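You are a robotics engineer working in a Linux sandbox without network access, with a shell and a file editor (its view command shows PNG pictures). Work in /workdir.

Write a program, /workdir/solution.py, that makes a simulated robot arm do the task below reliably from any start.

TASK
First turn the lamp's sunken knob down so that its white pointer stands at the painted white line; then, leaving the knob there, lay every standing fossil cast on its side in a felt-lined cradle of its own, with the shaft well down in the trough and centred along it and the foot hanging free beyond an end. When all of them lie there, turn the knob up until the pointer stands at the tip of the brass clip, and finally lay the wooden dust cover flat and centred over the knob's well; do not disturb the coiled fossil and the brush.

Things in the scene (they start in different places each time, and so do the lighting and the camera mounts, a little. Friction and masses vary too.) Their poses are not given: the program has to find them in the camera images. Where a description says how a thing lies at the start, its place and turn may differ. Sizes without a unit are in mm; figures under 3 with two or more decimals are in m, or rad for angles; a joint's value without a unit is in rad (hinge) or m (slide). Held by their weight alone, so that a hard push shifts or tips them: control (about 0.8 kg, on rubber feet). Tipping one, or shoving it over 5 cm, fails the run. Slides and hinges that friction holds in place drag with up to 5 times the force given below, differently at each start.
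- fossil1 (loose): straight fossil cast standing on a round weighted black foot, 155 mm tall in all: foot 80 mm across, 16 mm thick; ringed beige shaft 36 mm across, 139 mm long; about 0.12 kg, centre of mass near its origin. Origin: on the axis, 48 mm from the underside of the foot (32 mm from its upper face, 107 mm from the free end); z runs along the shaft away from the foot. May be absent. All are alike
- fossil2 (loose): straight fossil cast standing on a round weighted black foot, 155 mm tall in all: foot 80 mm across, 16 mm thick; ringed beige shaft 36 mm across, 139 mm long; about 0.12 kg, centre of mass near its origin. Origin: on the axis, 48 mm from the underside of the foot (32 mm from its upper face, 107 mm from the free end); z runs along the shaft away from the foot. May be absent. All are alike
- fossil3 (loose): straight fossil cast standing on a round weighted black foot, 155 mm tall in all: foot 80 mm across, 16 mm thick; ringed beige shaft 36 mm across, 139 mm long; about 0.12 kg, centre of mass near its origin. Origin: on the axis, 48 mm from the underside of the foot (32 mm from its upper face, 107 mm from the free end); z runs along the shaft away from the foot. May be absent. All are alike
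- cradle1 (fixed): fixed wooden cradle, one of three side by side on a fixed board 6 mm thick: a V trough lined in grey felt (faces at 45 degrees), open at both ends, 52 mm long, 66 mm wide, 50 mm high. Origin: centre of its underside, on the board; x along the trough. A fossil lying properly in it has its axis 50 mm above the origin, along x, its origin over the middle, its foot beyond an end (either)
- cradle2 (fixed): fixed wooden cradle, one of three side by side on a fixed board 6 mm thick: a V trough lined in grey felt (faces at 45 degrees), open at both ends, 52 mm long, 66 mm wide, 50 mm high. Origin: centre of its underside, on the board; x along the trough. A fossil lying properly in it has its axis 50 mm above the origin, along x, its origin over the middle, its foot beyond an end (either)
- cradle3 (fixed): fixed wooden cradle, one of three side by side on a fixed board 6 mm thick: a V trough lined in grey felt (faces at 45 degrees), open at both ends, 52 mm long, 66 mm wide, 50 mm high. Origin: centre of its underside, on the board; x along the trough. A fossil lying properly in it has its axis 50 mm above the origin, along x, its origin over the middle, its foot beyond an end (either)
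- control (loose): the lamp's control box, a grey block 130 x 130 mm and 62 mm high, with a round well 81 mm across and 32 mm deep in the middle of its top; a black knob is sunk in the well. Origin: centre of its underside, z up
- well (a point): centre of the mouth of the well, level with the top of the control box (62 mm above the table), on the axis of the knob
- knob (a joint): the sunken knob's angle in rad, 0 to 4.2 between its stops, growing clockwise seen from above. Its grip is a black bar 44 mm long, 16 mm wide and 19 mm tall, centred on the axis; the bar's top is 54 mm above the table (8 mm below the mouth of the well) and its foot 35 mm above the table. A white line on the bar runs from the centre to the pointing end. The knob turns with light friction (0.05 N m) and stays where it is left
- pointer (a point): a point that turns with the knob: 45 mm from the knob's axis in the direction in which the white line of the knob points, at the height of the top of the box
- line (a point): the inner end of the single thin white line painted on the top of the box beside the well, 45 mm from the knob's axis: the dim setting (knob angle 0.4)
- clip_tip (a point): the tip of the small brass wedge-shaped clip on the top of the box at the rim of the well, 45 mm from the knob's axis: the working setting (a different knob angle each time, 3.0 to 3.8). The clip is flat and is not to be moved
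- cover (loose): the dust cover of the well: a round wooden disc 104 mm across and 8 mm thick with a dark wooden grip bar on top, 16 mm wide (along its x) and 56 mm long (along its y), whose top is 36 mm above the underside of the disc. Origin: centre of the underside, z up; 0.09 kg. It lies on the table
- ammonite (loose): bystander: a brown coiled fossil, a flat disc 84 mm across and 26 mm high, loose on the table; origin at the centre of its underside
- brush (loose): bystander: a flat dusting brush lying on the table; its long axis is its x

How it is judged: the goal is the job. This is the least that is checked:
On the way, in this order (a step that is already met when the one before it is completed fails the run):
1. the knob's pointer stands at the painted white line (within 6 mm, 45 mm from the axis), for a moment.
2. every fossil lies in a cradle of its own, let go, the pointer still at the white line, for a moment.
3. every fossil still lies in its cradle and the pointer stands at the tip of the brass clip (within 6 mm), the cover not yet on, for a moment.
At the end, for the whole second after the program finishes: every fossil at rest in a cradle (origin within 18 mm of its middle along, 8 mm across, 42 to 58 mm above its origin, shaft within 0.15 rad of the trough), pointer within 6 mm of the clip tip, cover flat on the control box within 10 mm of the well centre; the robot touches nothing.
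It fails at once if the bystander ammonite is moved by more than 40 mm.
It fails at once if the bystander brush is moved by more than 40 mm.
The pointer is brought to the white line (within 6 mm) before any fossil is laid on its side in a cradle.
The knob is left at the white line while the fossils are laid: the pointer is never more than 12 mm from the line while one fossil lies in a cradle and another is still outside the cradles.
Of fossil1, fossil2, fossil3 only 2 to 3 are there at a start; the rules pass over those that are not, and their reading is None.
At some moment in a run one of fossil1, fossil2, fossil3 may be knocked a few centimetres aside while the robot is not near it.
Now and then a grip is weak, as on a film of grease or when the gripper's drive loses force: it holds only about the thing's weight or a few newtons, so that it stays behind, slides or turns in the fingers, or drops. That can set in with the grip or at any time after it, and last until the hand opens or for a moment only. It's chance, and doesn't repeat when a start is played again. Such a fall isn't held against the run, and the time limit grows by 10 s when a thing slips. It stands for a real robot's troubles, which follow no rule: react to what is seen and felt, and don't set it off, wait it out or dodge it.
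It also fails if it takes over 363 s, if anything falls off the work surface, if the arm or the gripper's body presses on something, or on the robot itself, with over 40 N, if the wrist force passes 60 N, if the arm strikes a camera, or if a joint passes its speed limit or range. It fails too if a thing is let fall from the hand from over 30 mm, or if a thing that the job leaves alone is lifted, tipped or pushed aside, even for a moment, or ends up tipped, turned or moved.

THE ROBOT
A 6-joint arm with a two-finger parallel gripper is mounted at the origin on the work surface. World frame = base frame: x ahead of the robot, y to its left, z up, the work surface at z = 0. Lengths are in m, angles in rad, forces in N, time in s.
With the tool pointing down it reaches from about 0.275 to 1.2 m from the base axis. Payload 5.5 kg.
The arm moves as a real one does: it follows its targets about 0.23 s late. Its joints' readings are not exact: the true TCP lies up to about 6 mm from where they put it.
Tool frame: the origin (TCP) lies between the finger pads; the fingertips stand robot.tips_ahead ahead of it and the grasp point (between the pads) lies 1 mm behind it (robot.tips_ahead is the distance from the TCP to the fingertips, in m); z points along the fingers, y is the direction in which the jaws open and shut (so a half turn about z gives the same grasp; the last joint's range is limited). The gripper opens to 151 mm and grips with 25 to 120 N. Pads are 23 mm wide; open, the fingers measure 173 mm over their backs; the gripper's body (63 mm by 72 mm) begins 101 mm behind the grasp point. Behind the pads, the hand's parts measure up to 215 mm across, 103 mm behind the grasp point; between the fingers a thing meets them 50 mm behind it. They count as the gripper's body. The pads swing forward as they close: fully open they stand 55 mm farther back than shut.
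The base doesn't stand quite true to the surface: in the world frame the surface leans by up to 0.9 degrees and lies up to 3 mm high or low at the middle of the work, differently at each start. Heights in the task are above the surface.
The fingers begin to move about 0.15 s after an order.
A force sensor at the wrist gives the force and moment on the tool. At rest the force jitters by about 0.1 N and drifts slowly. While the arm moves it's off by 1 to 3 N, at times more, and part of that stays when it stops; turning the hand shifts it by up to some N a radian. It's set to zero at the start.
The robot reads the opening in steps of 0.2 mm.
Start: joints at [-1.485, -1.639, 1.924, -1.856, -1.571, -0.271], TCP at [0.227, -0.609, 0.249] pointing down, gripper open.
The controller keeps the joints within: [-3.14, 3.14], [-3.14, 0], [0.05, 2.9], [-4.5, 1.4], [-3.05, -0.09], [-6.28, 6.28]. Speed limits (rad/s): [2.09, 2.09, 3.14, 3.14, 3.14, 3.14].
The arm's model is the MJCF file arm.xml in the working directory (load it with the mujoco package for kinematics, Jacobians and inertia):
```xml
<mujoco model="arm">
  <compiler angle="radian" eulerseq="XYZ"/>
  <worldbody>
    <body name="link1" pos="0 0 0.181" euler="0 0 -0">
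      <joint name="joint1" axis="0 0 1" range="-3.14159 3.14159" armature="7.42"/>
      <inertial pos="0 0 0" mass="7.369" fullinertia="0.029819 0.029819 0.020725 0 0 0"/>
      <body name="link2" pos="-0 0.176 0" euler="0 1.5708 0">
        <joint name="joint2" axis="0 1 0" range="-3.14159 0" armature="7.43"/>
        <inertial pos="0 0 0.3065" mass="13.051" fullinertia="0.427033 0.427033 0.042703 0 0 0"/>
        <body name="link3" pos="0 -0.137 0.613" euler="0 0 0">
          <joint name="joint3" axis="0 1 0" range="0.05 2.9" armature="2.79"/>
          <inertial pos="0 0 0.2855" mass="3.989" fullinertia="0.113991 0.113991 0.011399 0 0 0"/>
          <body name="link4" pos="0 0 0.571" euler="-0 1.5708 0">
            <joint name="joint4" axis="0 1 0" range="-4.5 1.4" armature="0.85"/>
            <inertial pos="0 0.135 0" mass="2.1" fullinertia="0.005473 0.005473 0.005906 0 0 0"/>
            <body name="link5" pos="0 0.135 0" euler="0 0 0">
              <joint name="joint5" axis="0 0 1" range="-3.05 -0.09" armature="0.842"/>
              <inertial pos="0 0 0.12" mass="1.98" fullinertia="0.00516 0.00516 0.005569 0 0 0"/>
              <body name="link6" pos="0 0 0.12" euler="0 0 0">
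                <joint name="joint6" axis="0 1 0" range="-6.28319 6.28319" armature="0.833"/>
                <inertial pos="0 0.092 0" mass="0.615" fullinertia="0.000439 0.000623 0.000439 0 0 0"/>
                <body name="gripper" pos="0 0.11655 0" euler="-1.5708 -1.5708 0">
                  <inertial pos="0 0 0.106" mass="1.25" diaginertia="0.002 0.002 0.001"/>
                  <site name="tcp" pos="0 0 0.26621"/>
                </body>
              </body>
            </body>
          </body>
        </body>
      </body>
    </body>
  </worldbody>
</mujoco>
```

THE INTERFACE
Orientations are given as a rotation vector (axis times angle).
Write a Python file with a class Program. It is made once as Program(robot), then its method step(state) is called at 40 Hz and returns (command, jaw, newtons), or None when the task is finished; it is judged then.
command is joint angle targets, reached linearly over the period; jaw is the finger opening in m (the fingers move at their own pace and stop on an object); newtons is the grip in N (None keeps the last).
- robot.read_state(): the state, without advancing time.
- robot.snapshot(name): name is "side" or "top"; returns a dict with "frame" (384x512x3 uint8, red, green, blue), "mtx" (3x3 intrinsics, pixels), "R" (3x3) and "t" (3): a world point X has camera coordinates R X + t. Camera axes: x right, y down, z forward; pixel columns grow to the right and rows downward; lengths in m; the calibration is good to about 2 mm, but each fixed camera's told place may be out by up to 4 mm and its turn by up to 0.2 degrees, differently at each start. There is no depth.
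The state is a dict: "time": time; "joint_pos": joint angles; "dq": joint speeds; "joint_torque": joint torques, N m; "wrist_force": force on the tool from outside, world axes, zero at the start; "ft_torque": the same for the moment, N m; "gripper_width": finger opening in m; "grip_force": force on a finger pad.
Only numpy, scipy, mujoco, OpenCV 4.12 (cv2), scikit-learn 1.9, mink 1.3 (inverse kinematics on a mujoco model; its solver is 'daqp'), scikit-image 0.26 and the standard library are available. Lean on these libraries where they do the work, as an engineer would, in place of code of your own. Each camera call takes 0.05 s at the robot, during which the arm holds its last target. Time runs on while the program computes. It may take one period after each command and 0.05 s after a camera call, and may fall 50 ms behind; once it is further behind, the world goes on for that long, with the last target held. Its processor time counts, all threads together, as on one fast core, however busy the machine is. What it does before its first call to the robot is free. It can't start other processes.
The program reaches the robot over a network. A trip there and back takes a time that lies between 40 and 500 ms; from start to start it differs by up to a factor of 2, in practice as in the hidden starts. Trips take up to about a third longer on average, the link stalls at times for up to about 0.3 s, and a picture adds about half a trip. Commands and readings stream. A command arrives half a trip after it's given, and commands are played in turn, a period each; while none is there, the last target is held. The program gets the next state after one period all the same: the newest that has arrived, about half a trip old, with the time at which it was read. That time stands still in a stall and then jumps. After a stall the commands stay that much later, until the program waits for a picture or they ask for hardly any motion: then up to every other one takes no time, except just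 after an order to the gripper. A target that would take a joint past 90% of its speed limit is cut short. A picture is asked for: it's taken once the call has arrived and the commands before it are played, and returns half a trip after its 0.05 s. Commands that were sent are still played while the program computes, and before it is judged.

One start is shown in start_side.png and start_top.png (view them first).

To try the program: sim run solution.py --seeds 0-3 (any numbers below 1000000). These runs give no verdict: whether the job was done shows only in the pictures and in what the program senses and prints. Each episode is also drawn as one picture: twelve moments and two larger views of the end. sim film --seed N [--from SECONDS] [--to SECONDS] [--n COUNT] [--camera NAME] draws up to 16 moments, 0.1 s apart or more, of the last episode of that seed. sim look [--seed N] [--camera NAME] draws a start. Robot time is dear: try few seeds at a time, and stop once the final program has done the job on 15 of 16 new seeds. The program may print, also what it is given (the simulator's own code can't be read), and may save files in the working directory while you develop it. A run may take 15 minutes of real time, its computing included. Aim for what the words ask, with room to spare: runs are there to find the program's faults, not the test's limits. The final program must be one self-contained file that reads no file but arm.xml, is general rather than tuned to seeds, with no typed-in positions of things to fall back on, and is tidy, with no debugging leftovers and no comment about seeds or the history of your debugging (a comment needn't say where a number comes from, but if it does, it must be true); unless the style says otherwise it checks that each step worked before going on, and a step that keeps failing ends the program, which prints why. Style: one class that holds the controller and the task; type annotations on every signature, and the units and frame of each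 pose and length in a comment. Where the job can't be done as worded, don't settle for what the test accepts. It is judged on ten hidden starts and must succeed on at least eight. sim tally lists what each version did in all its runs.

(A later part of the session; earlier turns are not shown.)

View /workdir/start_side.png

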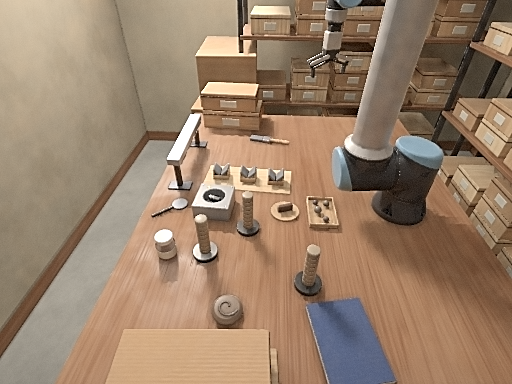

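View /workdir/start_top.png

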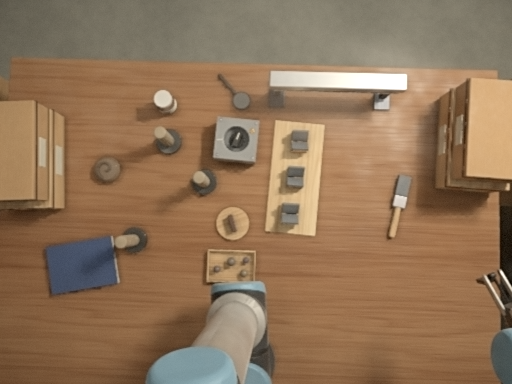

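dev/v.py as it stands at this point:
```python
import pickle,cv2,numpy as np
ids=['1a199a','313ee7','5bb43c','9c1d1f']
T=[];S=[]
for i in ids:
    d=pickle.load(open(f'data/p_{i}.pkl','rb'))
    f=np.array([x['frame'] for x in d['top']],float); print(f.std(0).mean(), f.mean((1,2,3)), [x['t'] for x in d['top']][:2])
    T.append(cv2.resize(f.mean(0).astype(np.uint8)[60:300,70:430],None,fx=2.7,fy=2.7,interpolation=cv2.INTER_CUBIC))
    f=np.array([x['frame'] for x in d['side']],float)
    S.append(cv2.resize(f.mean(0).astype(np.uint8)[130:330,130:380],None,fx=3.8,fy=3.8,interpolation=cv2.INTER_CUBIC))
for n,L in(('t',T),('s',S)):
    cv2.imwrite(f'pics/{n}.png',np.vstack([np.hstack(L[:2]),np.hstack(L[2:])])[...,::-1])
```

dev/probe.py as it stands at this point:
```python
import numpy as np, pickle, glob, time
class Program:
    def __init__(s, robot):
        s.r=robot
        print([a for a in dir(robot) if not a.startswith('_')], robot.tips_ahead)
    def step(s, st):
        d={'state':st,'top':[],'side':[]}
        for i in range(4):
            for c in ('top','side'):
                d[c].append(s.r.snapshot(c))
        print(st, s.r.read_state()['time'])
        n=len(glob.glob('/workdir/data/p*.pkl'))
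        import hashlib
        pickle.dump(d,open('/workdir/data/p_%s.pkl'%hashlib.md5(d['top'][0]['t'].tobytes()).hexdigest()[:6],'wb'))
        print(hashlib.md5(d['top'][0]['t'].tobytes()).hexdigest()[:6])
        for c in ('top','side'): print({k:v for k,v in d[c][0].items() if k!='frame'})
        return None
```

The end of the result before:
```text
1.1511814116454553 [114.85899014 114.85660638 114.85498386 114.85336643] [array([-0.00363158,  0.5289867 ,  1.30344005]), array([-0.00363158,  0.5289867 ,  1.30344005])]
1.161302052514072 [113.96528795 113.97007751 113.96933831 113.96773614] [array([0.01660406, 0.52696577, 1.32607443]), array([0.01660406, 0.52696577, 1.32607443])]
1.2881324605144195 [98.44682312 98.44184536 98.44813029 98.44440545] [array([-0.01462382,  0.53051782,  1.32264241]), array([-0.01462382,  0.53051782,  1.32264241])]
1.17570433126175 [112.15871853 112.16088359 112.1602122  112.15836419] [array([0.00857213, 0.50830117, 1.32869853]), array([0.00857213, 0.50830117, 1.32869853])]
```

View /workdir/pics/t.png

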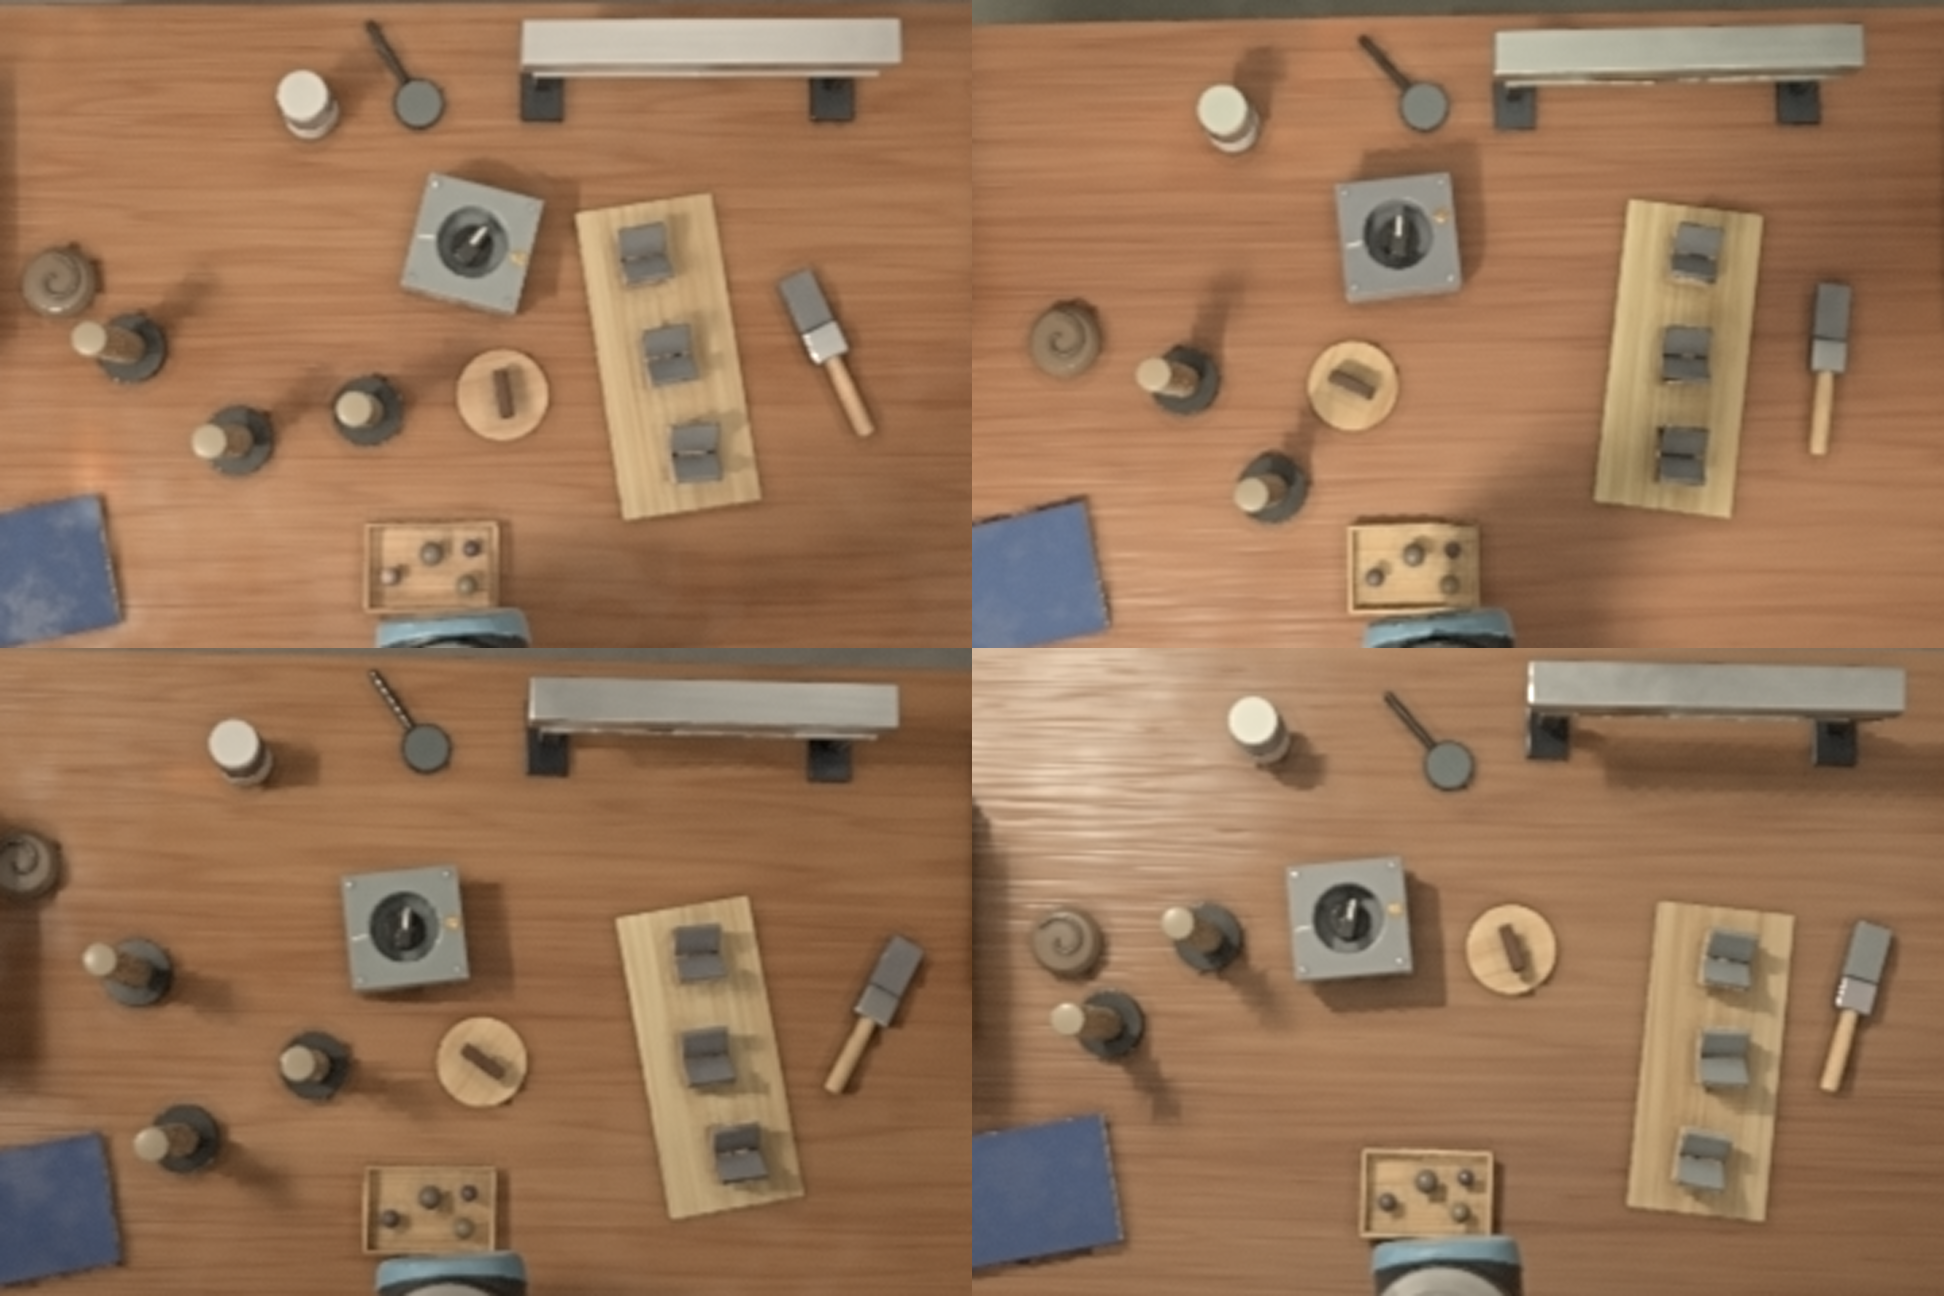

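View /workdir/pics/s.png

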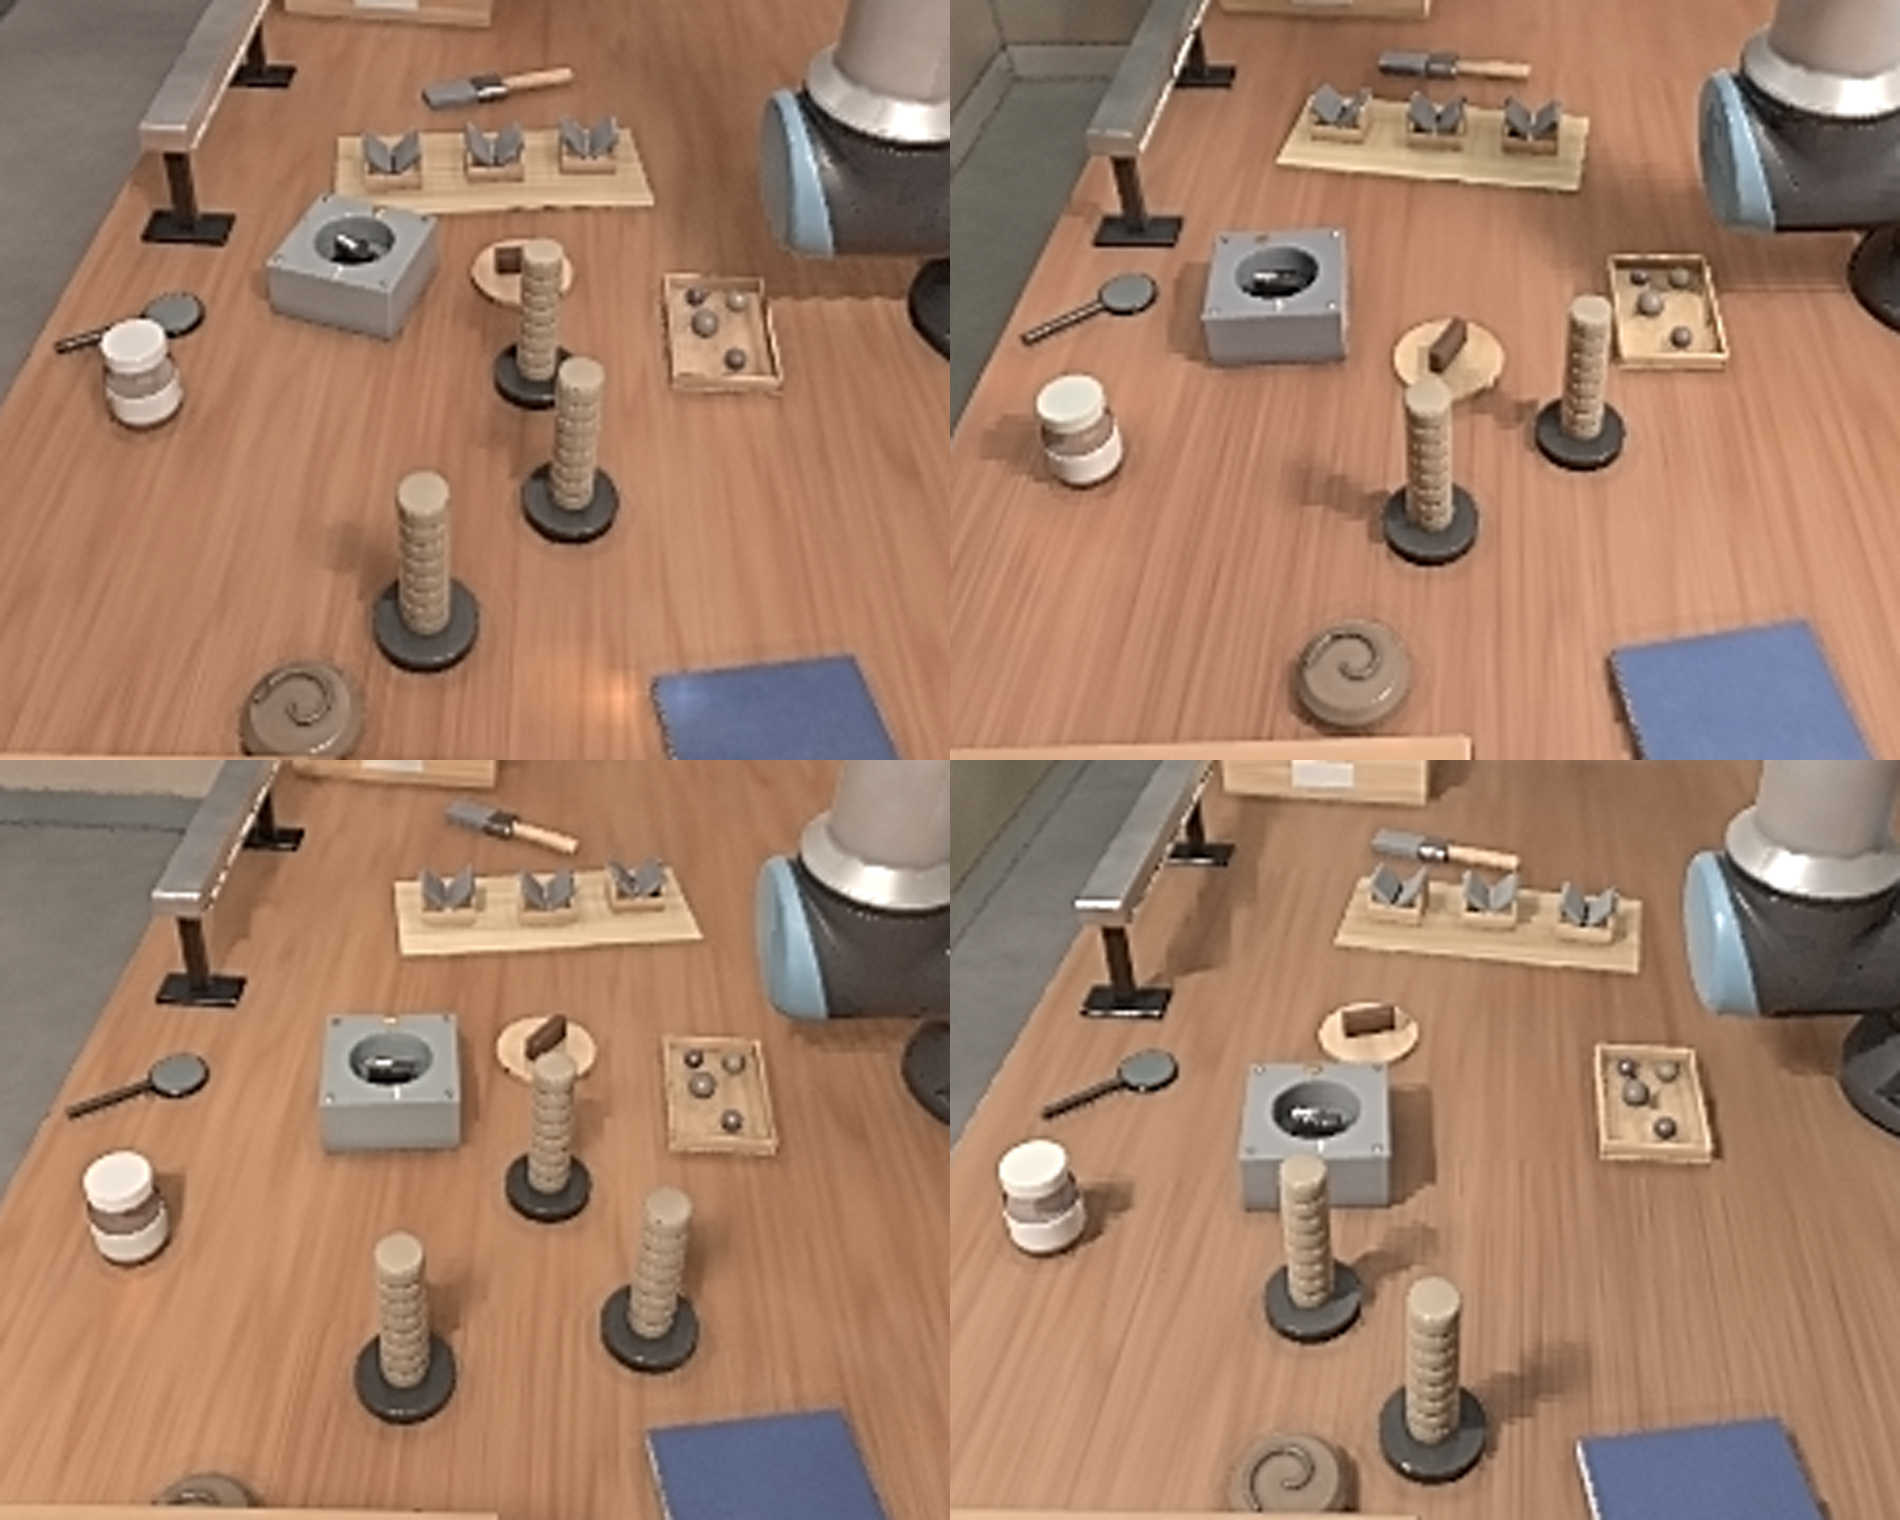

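```bash
cd /workdir; cat > dev/probe.py <<'E'
import numpy as np, pickle, hashlib
class Program:
    def __init__(s, robot): s.r=robot
    def step(s, st):
        d={c:[s.r.snapshot(c)] for c in ('top','side')}
        h=hashlib.md5(d['top'][0]['t'].tobytes()).hexdigest()[:6]
        pickle.dump(d,open('/workdir/data/p_%s.pkl'%h,'wb')); print('ID',h)
        return None
E
sim run dev/probe.py --seeds 4-31 > data/log.txt; grep -E "^seed" data/log.txt | head -30
python - <<'E'
import re,os
t=open('data/log.txt').read()
m=list(zip(re.findall(r'seed (\d+)',t),re.findall(r'ID (\w+)',t)))+list(zip('0123',['1a199a','313ee7','5bb43c','9c1d1f']))
for s,h in m: os.rename(f'data/p_{h}.pkl',f'data/s{s}.pkl')
E
cat > dev/v.py <<'E'
import pickle,cv2,numpy as np
for k,n in enumerate((range(4,18),range(18,32))):
    T=[pickle.load(open(f'data/s{i}.pkl','rb'))['top'][0]['frame'][50:320].copy() for i in n]; T+= [T[0]*0]*2
    cv2.imwrite(f'pics/t{k}.png',np.vstack([np.hstack(T[i:i+4]) for i in range(0,16,4)])[...,::-1])
T=[pickle.load(open(f'data/s{i}.pkl','rb'))['side'][0]['frame'][80:350,110:400].copy() for i in range(4,32)]
cv2.imwrite(f'pics/s.png',np.vstack([np.hstack(T[i:i+7]) for i in range(0,28,7)])[...,::-1])
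E
python dev/v.py
```

View /workdir/pics/t0.png

View /workdir/pics/t1.png

View /workdir/pics/s.png

```text
seed 4: ran (1.66 s)
seed 5: ran (2.07 s)
seed 6: ran (1.74 s)
seed 7: ran (1.87 s)
seed 8: ran (1.77 s)
seed 9: ran (1.64 s)
seed 10: ran (1.69 s)
seed 11: ran (1.66 s)
seed 12: ran (1.85 s)
seed 13: ran (1.67 s)
seed 14: ran (1.85 s)
seed 15: ran (1.81 s)
seed 16: ran (1.8 s)
seed 17: ran (1.74 s)
seed 18: ran (1.78 s)
seed 19: ran (1.93 s)
seed 20: ran (1.78 s)
seed 21: ran (1.77 s)
seed 22: ran (1.72 s)
seed 23: ran (1.67 s)
seed 24: ran (1.83 s)
seed 25: ran (1.78 s)
seed 26: ran (1.67 s)
seed 27: ran (1.78 s)
seed 28: ran (1.69 s)
seed 29: ran (1.72 s)
seed 30: ran (1.85 s)
seed 31: ran (1.68 s)
```

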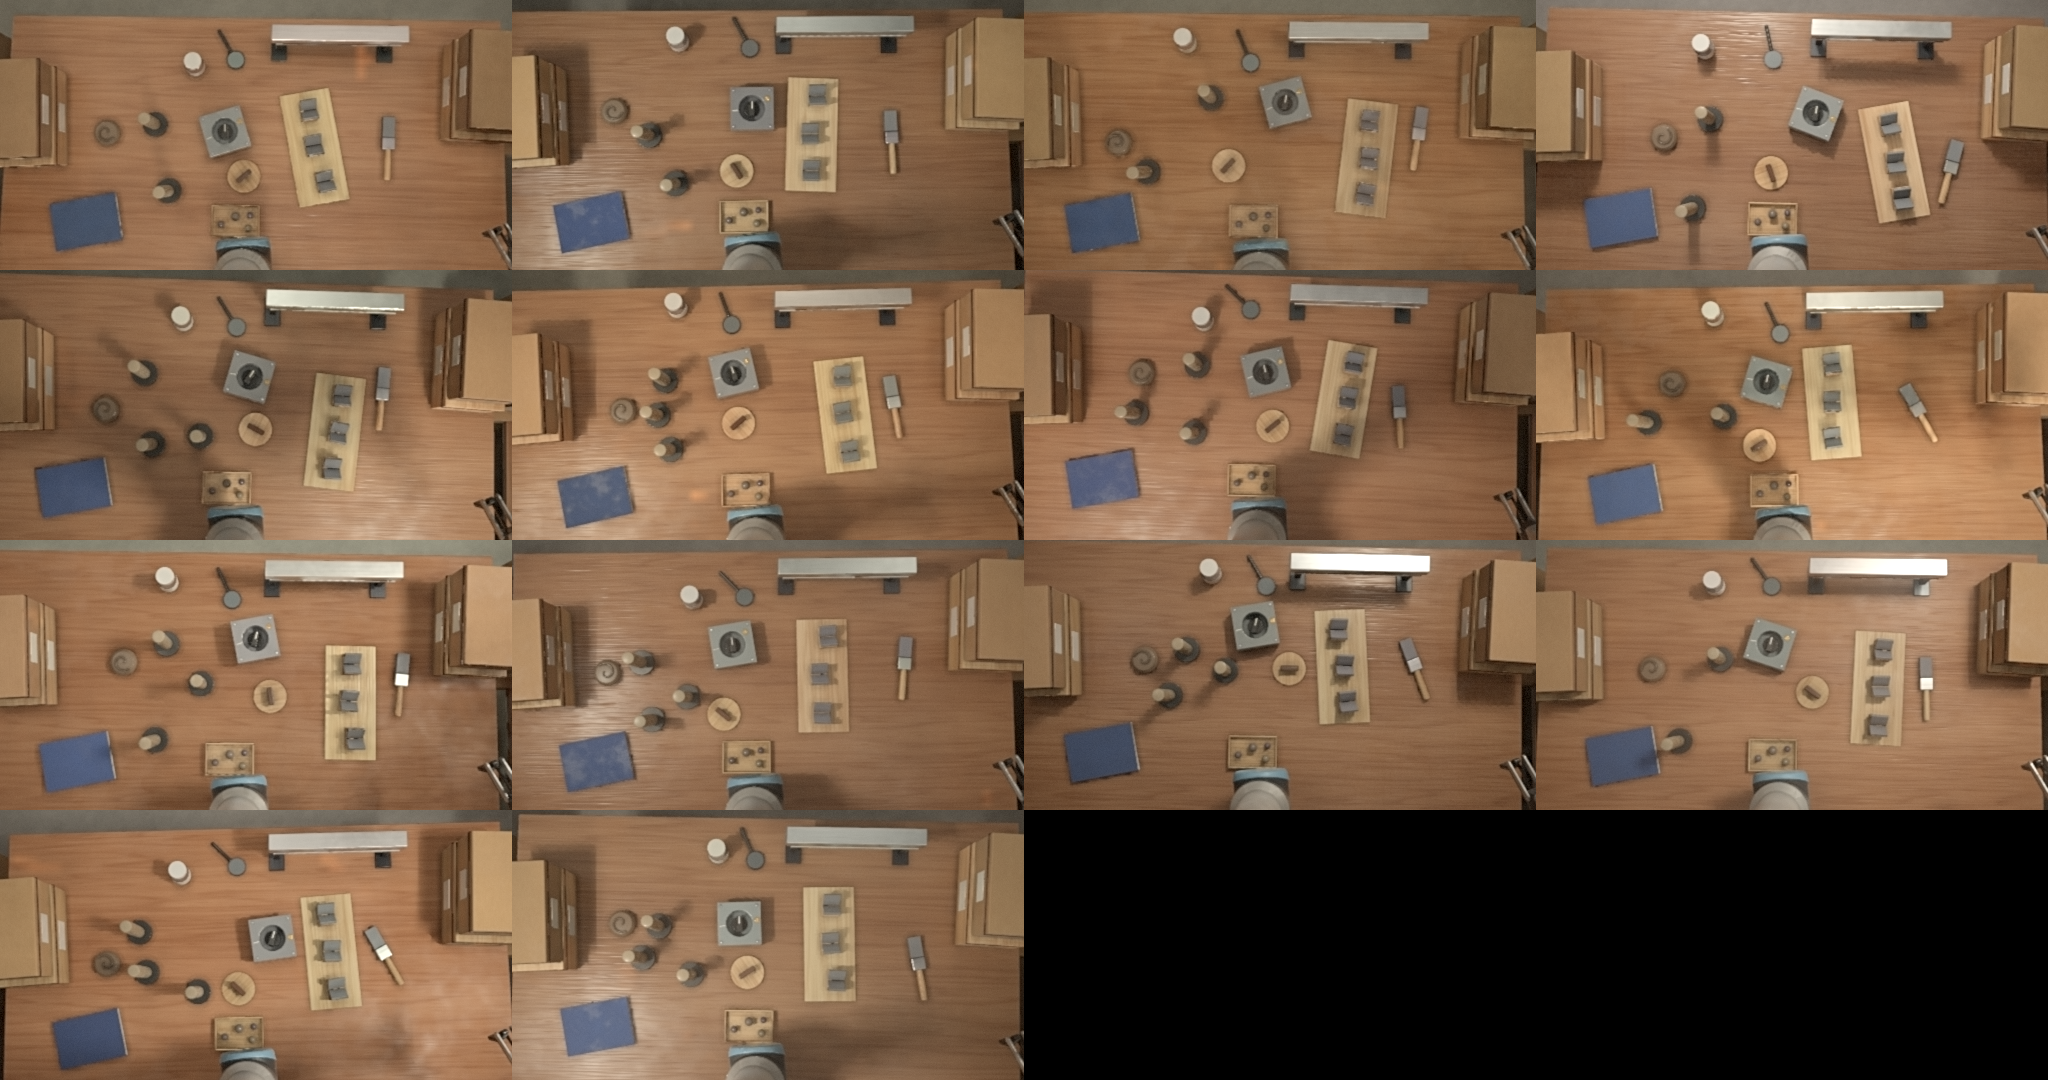

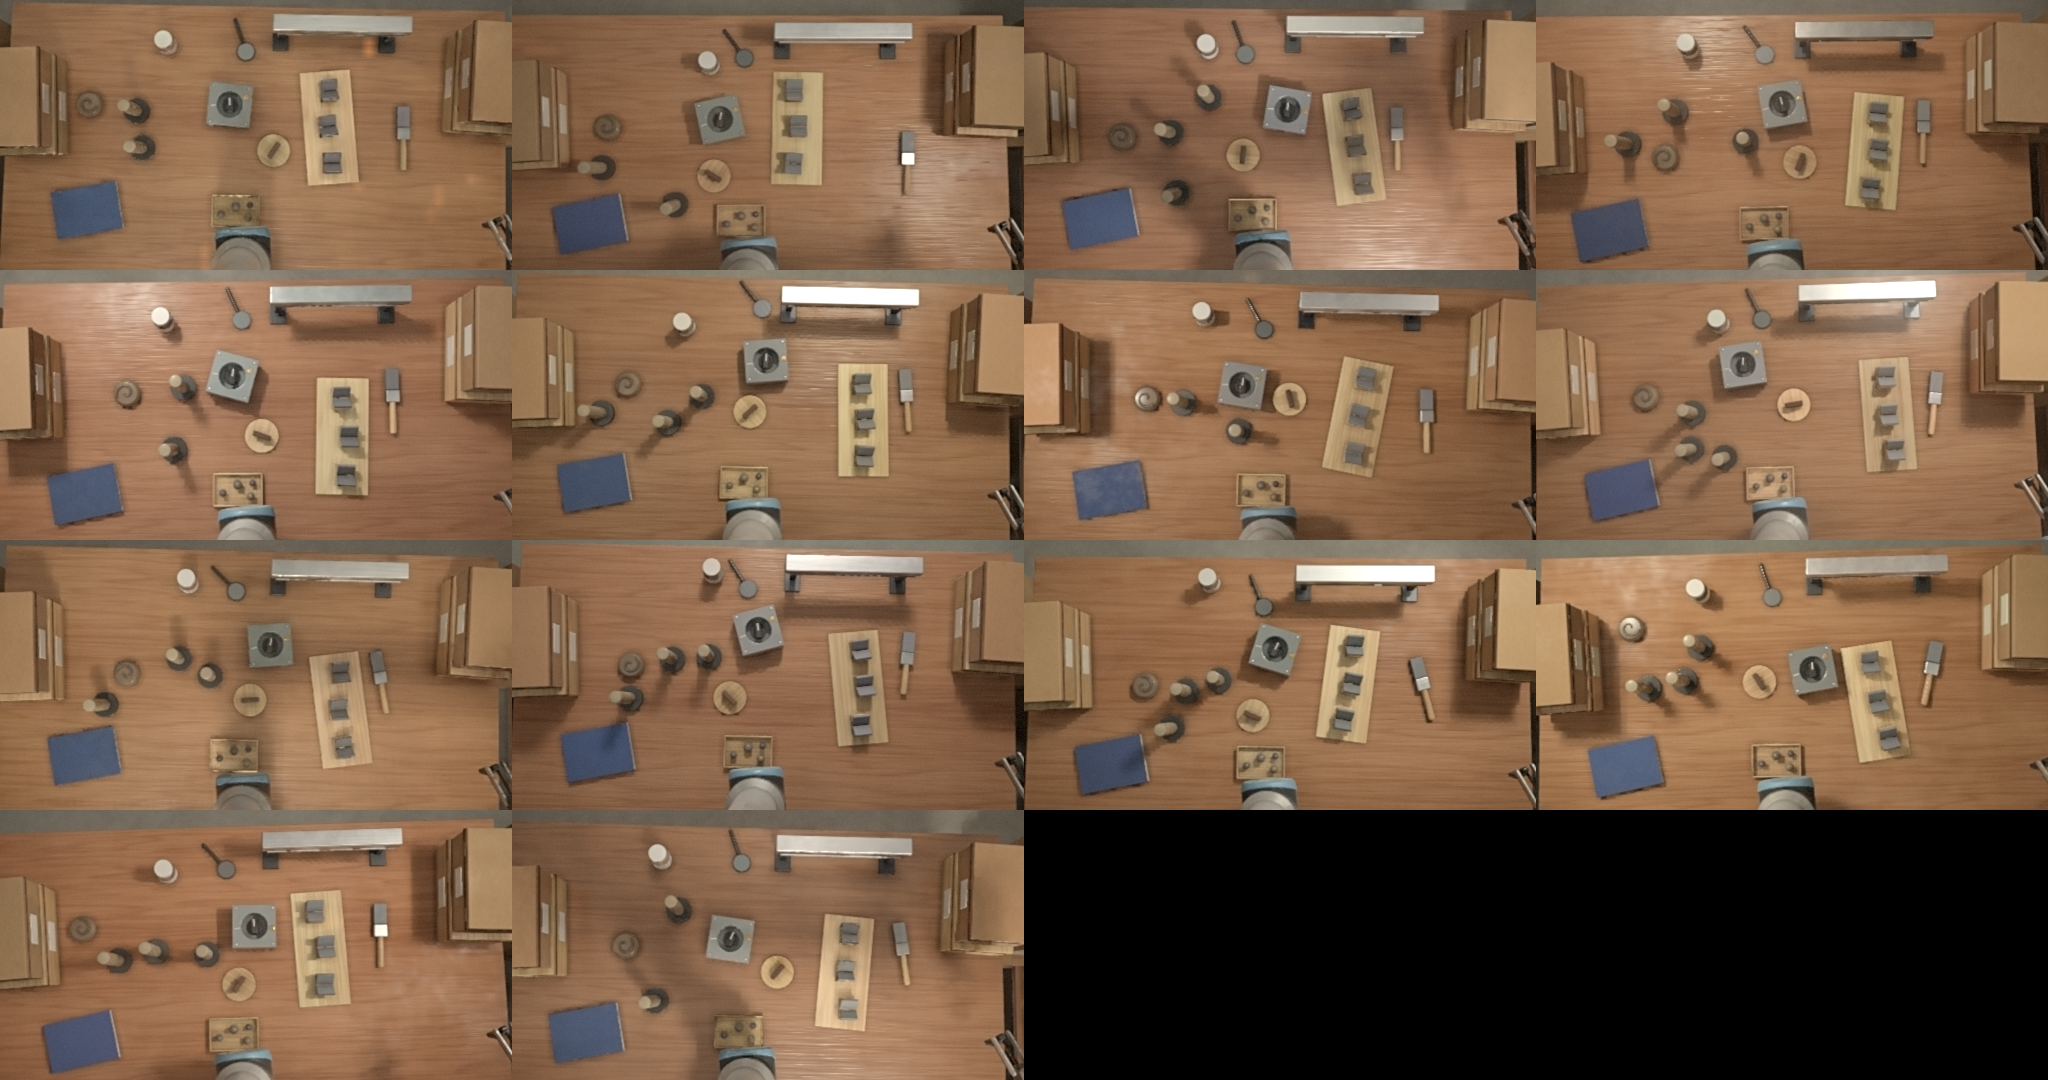

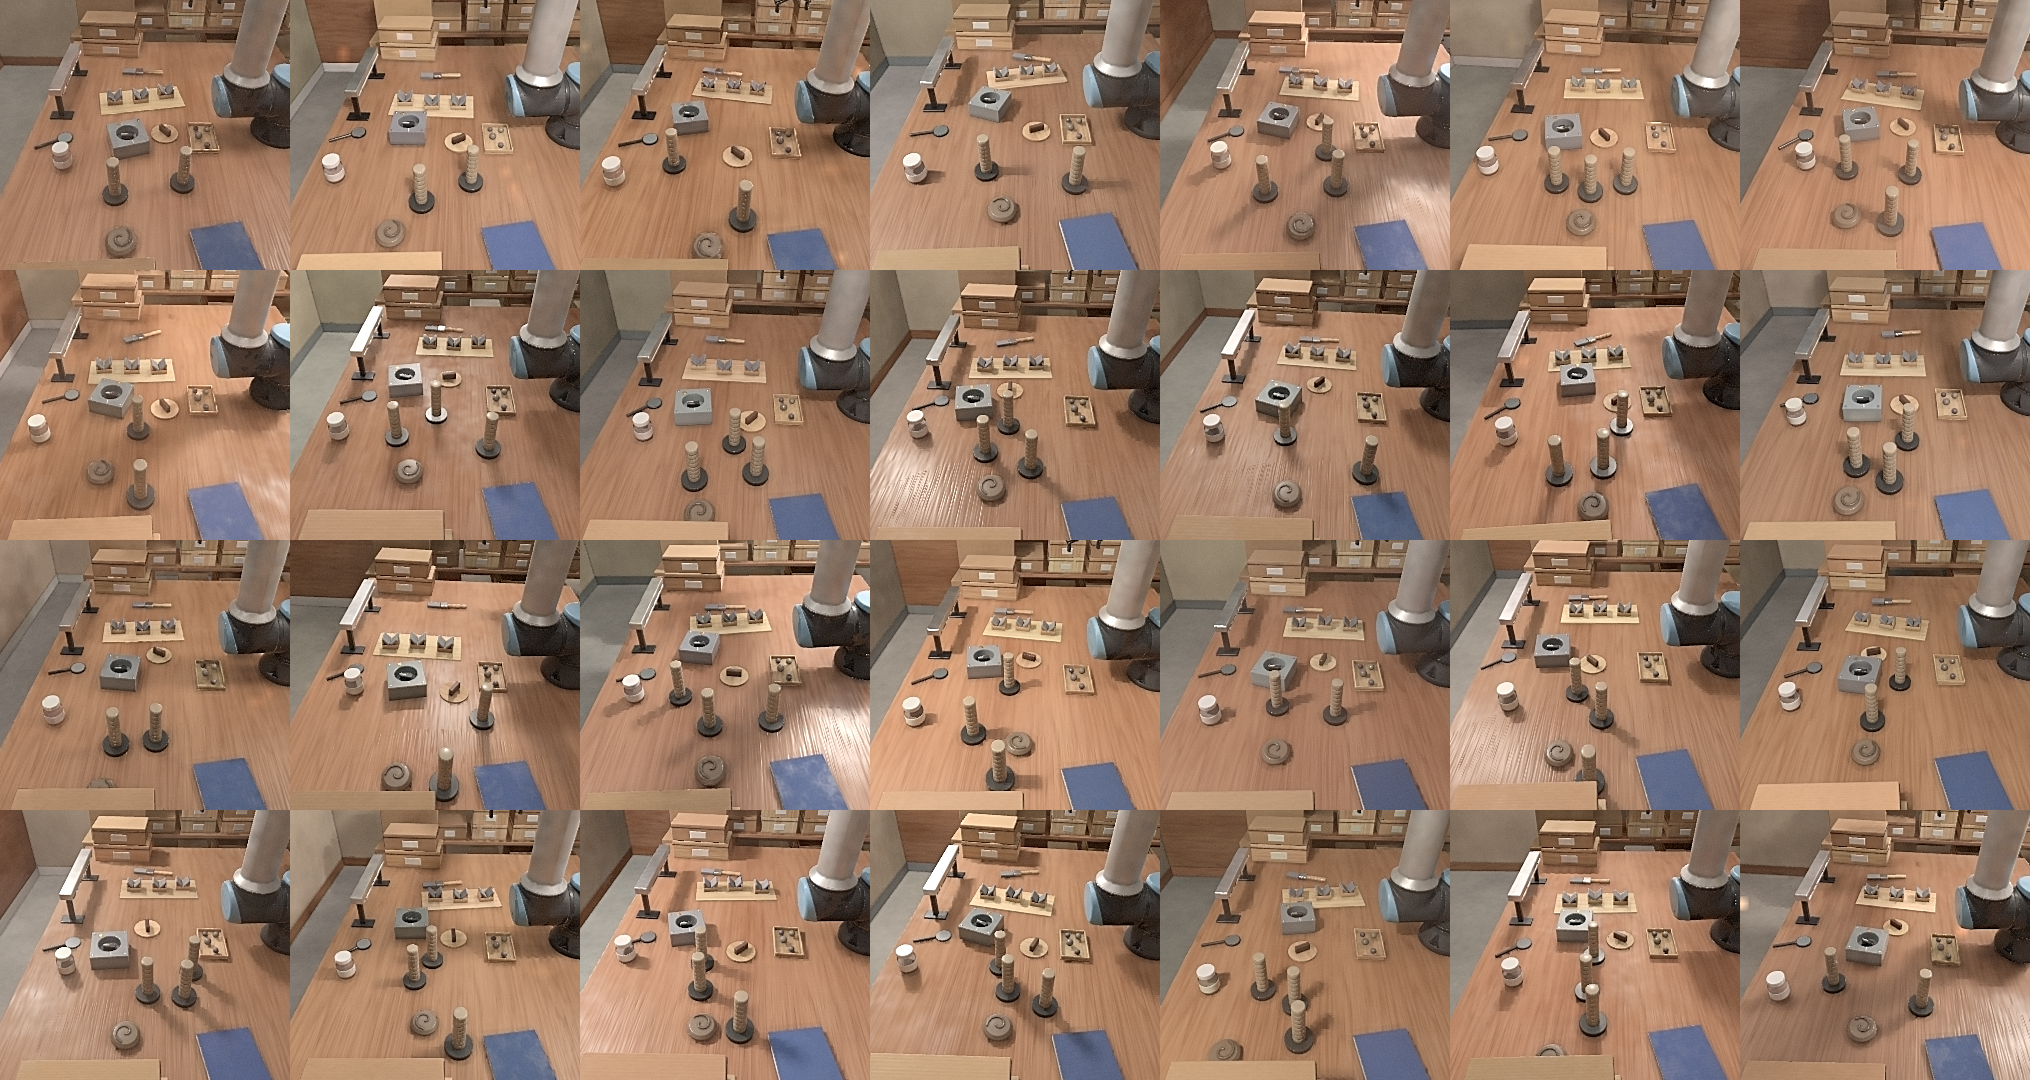

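```bash
cd /workdir; cat > dev/probe2.py <<'E'
import numpy as np, pickle, mujoco
from scipy.spatial.transform import Rotation as Ro
from scipy.optimize import least_squares
class Program:
    def __init__(s, robot):
        s.r=robot; s.m=mujoco.MjModel.from_xml_path('arm.xml'); s.d=mujoco.MjData(s.m); s.g=None; s.log=[]; s.shots=[]
    def fk(s,q):
        s.d.qpos[:]=q; mujoco.mj_kinematics(s.m,s.d); return s.d.site_xpos[0].copy(), s.d.site_xmat[0].reshape(3,3).copy()
    def ik(s,p,R):
        def f(q):
            a,B=s.fk(q); return np.r_[a-p,0.3*Ro.from_matrix(B@R.T).as_rotvec()]
        return least_squares(f,s.q).x
    def go(s,p,R,T,jaw):
        q1=s.ik(np.array(p),R); q0=s.q
        T=max(T,np.abs(q1-q0).max()*1.5)
        for u in np.linspace(0,1,int(T*40)):
            s.q=q0+(q1-q0)*(u**3*(10-15*u+6*u*u)); yield s.q,jaw,25
        for i in range(40): yield s.q,jaw,25
        s.shots.append(dict(top=s.r.snapshot('top'),side=s.r.snapshot('side'),st=s.r.read_state(),pose=s.fk(s.q))); print(s.q.round(2))
    def run(s):
        print(s.fk(s.q))
        D=lambda yaw,tilt,head: Ro.from_rotvec(tilt*np.array([np.sin(head),-np.cos(head),0])).as_matrix()@Ro.from_euler('z',yaw).as_matrix()@np.diag([1,-1,-1.])
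        yield from s.go([.45,-.35,.35],D(np.pi/2,0,0),2,.036)
        yield from s.go([.68,.0,.30],D(np.pi/2,0,0),2,.036)
        yield from s.go([.68,.0,.11],D(np.pi/2,0,0),1.5,.036)
        yield from s.go([.68,.0,.11],D(np.pi/2,0,0),.5,.0)
        yield from s.go([.68,.0,.11],D(np.pi/2,.6,np.pi/2),1.5,.0)
        yield from s.go([.68,.0,.11],D(np.pi/2,.6,np.pi/2),.5,.036)
        yield from s.go([.68,.0,.11],D(np.pi/2,.6,np.pi/2),.5,.08)
        yield from s.go([.68,.0,.11],D(np.pi,0,0),1.5,.036)
        pickle.dump((s.shots,s.log),open('/workdir/data/hand.pkl','wb'))
    def step(s, st):
        if s.g is None: s.q=st['joint_pos'].copy(); s.g=s.run()
        c=next(s.g,None); s.log.append((st,c)); return c
E
sim run dev/probe2.py --seeds 1
cat > dev/v2.py <<'E'
import pickle,cv2,numpy as np
sh,log=pickle.load(open('data/hand.pkl','rb'))
rows=[]
for c in('top','side'):
  r=[]
  for s in sh[2:]:
    k=s[c]; u=k['mtx']@(k['R']@s['pose'][0]+k['t']); u=u[:2]/u[2]
    M=np.array([[4,0,160-4*u[0]],[0,4,280-4*u[1]]]) if c=='side' else np.array([[4,0,100-4*u[0]],[0,4,200-4*u[1]]])
    im=cv2.warpAffine(k['frame'],M,(320,400),flags=cv2.INTER_CUBIC); cv2.circle(im,tuple((M@np.r_[u,1]).astype(int).tolist()),2,(255,0,0),-1); r.append(im)
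  rows.append(np.hstack(r))
for c in('top','side'):
  r=[]
  for i in (0,7,13,24,29,19):
    k=pickle.load(open(f'data/s{i}.pkl','rb'))[c][0]['frame']
    if c=='top': r.append(cv2.resize(k[110:270,200:400],(320,256),interpolation=cv2.INTER_CUBIC))
cv2.imwrite('pics/t.png',np.vstack(rows)[...,::-1])
T=np.array([l[0]['time'] for l in log]);F=np.array([l[0]['wrist_force'] for l in log]);W=[l[0]['gripper_width'] for l in log]
for i in range(0,len(log)-1,20): print(i,round(T[i],2),F[i].round(2),log[i][0]['ft_torque'].round(3),W[i],log[i][1][1],log[i][0]['grip_force'],np.abs(log[i][0]['joint_pos']-log[i][1][0]).max().round(4))
E
python dev/v2.py
```

View /workdir/pics/t.png

```text
seed 1: ran (24.25 s)
  peaks (forces smoothed over 0.04 s; joint_speed as a share of its limit): {'wrist_N': 1.18, 'joint_speed': 0.39}
  printed:
    (array([ 0.22703184, -0.60908448,  0.24900049]), array([[ 3.49268625e-01, -9.37022640e-01,  1.12016002e-07],
           [-9.37022640e-01, -3.49268625e-01,  1.76945789e-06],
           [-1.61889842e-06, -7.22977653e-07, -1.00000000e+00]]))
    [-0.97 -1.81  1.89 -1.65 -1.57 -2.54]
    [-0.26 -1.61  1.8  -1.77 -1.57 -1.83]
    [-0.26 -1.49  2.04 -2.12 -1.57 -1.83]
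    [-0.26 -1.49  2.04 -2.12 -1.57 -1.83]
    [-0.55 -1.4   1.99 -1.82 -1.07 -2.21]
    [-0.55 -1.4   1.99 -1.82 -1.07 -2.21]
    [-0.55 -1.4   1.99 -1.82 -1.07 -2.21]
    [-0.26 -1.49  2.04 -2.12 -1.57 -3.4 ]
seed 1 drawn, picture: /workdir/pics/film_33_1.png
1 run
0 0.0 [0. 0. 0.] [0.008 0.006 0.003] 0.150722 0.036 0.0 0.0
20 0.46 [-0.26 -0.03 -0.12] [-0.018  0.022  0.004] 0.11724899999999999 0.036 0.0 0.0537
40 0.93 [-0.13  0.41 -0.39] [-0.036  0.04   0.013] 0.036652 0.036 0.0 0.2436
60 1.45 [ 2.5   2.89 -0.46] [-0.021  0.018  0.047] 0.036091 0.036 0.0 0.4025
80 1.95 [ 2.62  6.31 -0.52] [ 0.009 -0.017  0.103] 0.036091 0.036 0.0 0.474
100 2.45 [-0.59  8.02  0.22] [ 0.063 -0.021  0.137] 0.036091 0.036 0.0 0.3691
120 2.96 [-3.91  9.18  0.06] [ 0.102 -0.003  0.126] 0.036091 0.036 0.0 0.1604
140 3.45 [-4.35  9.32  0.18] [0.087 0.016 0.126] 0.036091 0.036 0.0 0.0173
160 3.96 [-4.52  9.17 -0.19] [0.045 0.033 0.114] 0.036091 0.036 0.0 0.0003
180 4.86 [-4.52  9.17 -0.2 ] [0.038 0.039 0.105] 0.036091 0.036 0.0 0.0009
200 5.35 [-5.3   8.02  0.08] [-0.046  0.141  0.102] 0.036091 0.036 0.0 0.1031
220 5.86 [-4.57  8.04  0.26] [-0.095  0.088  0.101] 0.036091 0.036 0.0 0.2303
240 6.36 [-4.1   9.84 -0.5 ] [ 0.113 -0.059  0.124] 0.036091 0.036 0.0 0.1626
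260 6.86 [-4.09 10.34 -0.32] [0.197 0.009 0.108] 0.036091 0.036 0.0 0.019
280 7.34 [-4.6   9.04 -0.06] [0.041 0.032 0.126] 0.036091 0.036 0.0 0.0004
300 8.26 [-4.59  8.84 -0.  ] [0.033 0.045 0.114] 0.036091 0.036 0.0 0.001
320 8.77 [-4.35  8.99  0.84] [0.049 0.051 0.107] 0.036091 0.036 0.0 0.0976
340 9.26 [-4.04  9.2   0.18] [0.038 0.022 0.115] 0.036091 0.036 0.0 0.1375
360 9.78 [-4.78  8.86 -0.4 ] [0.048 0.079 0.111] 0.036091 0.036 0.0 0.0183
380 10.27 [-4.3   8.99 -0.02] [0.037 0.049 0.108] 0.036091 0.036 0.0 0.0004
400 11.16 [-4.33  9.03 -0.06] [0.046 0.044 0.105] 0.036091 0.0 0.0 0.0
420 11.67 [-4.35  8.93 -0.07] [0.039 0.046 0.111] 0.0 0.0 0.0 0.0001
440 12.17 [-4.43  8.92  0.  ] [0.041 0.046 0.101] -0.0 0.0 0.0 0.0
460 13.07 [-4.33  8.9   0.08] [0.046 0.047 0.107] 0.0 0.0 0.0 0.0014
480 13.57 [-4.41  9.18  0.64] [0.001 0.002 0.112] -0.0 0.0 0.0 0.1374
500 14.07 [-4.36  7.31  1.43] [-0.941 -0.162  0.121] -0.0 0.0 0.0 0.1885
520 14.57 [-4.71  5.9   1.73] [-1.775 -0.059  0.121] 0.0 0.0 0.0 0.026
540 15.06 [-4.4   6.11  1.94] [-1.796 -0.032  0.115] -0.0 0.0 0.0 0.0005
560 15.95 [-4.54  5.97  2.01] [-1.791 -0.022  0.126] -0.0 0.036 0.0 0.0
580 16.47 [-4.5   6.03  2.05] [-1.799 -0.027  0.123] 0.035904 0.036 0.0 0.0
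600 16.96 [-4.5   5.94  1.97] [-1.794 -0.025  0.125] 0.035904 0.036 0.0 0.0
620 17.9 [-4.54  6.05  1.9 ] [-1.795 -0.021  0.128] 0.036091 0.08 0.0 0.0
640 18.41 [-4.53  5.94  2.06] [-1.793 -0.024  0.121] 0.080036 0.08 0.0 0.0001
660 18.92 [-4.6   5.93  2.02] [-1.795 -0.023  0.121] 0.080036 0.08 0.0 0.0
680 19.82 [-4.6   6.01  2.01] [-1.785 -0.013  0.113] 0.080036 0.036 0.0 0.0021
700 20.33 [-4.7   5.58  1.88] [-1.794 -0.054  0.113] 0.036091 0.036 0.0 0.2235
720 20.82 [-6.84  5.33  0.91] [-1.214 -0.158  0.091] 0.036091 0.036 0.0 0.4433
740 21.32 [-8.12  3.79 -0.15] [-0.25  -0.051  0.032] 0.036091 0.036 0.0 0.1914
760 21.82 [-7.89  2.92  0.27] [ 0.014  0.065 -0.007] 0.036091 0.036 0.0 0.0078
780 22.33 [-8.    2.7  -0.03] [ 0.02   0.062 -0.004] 0.036091 0.036 0.0 0.0001
```

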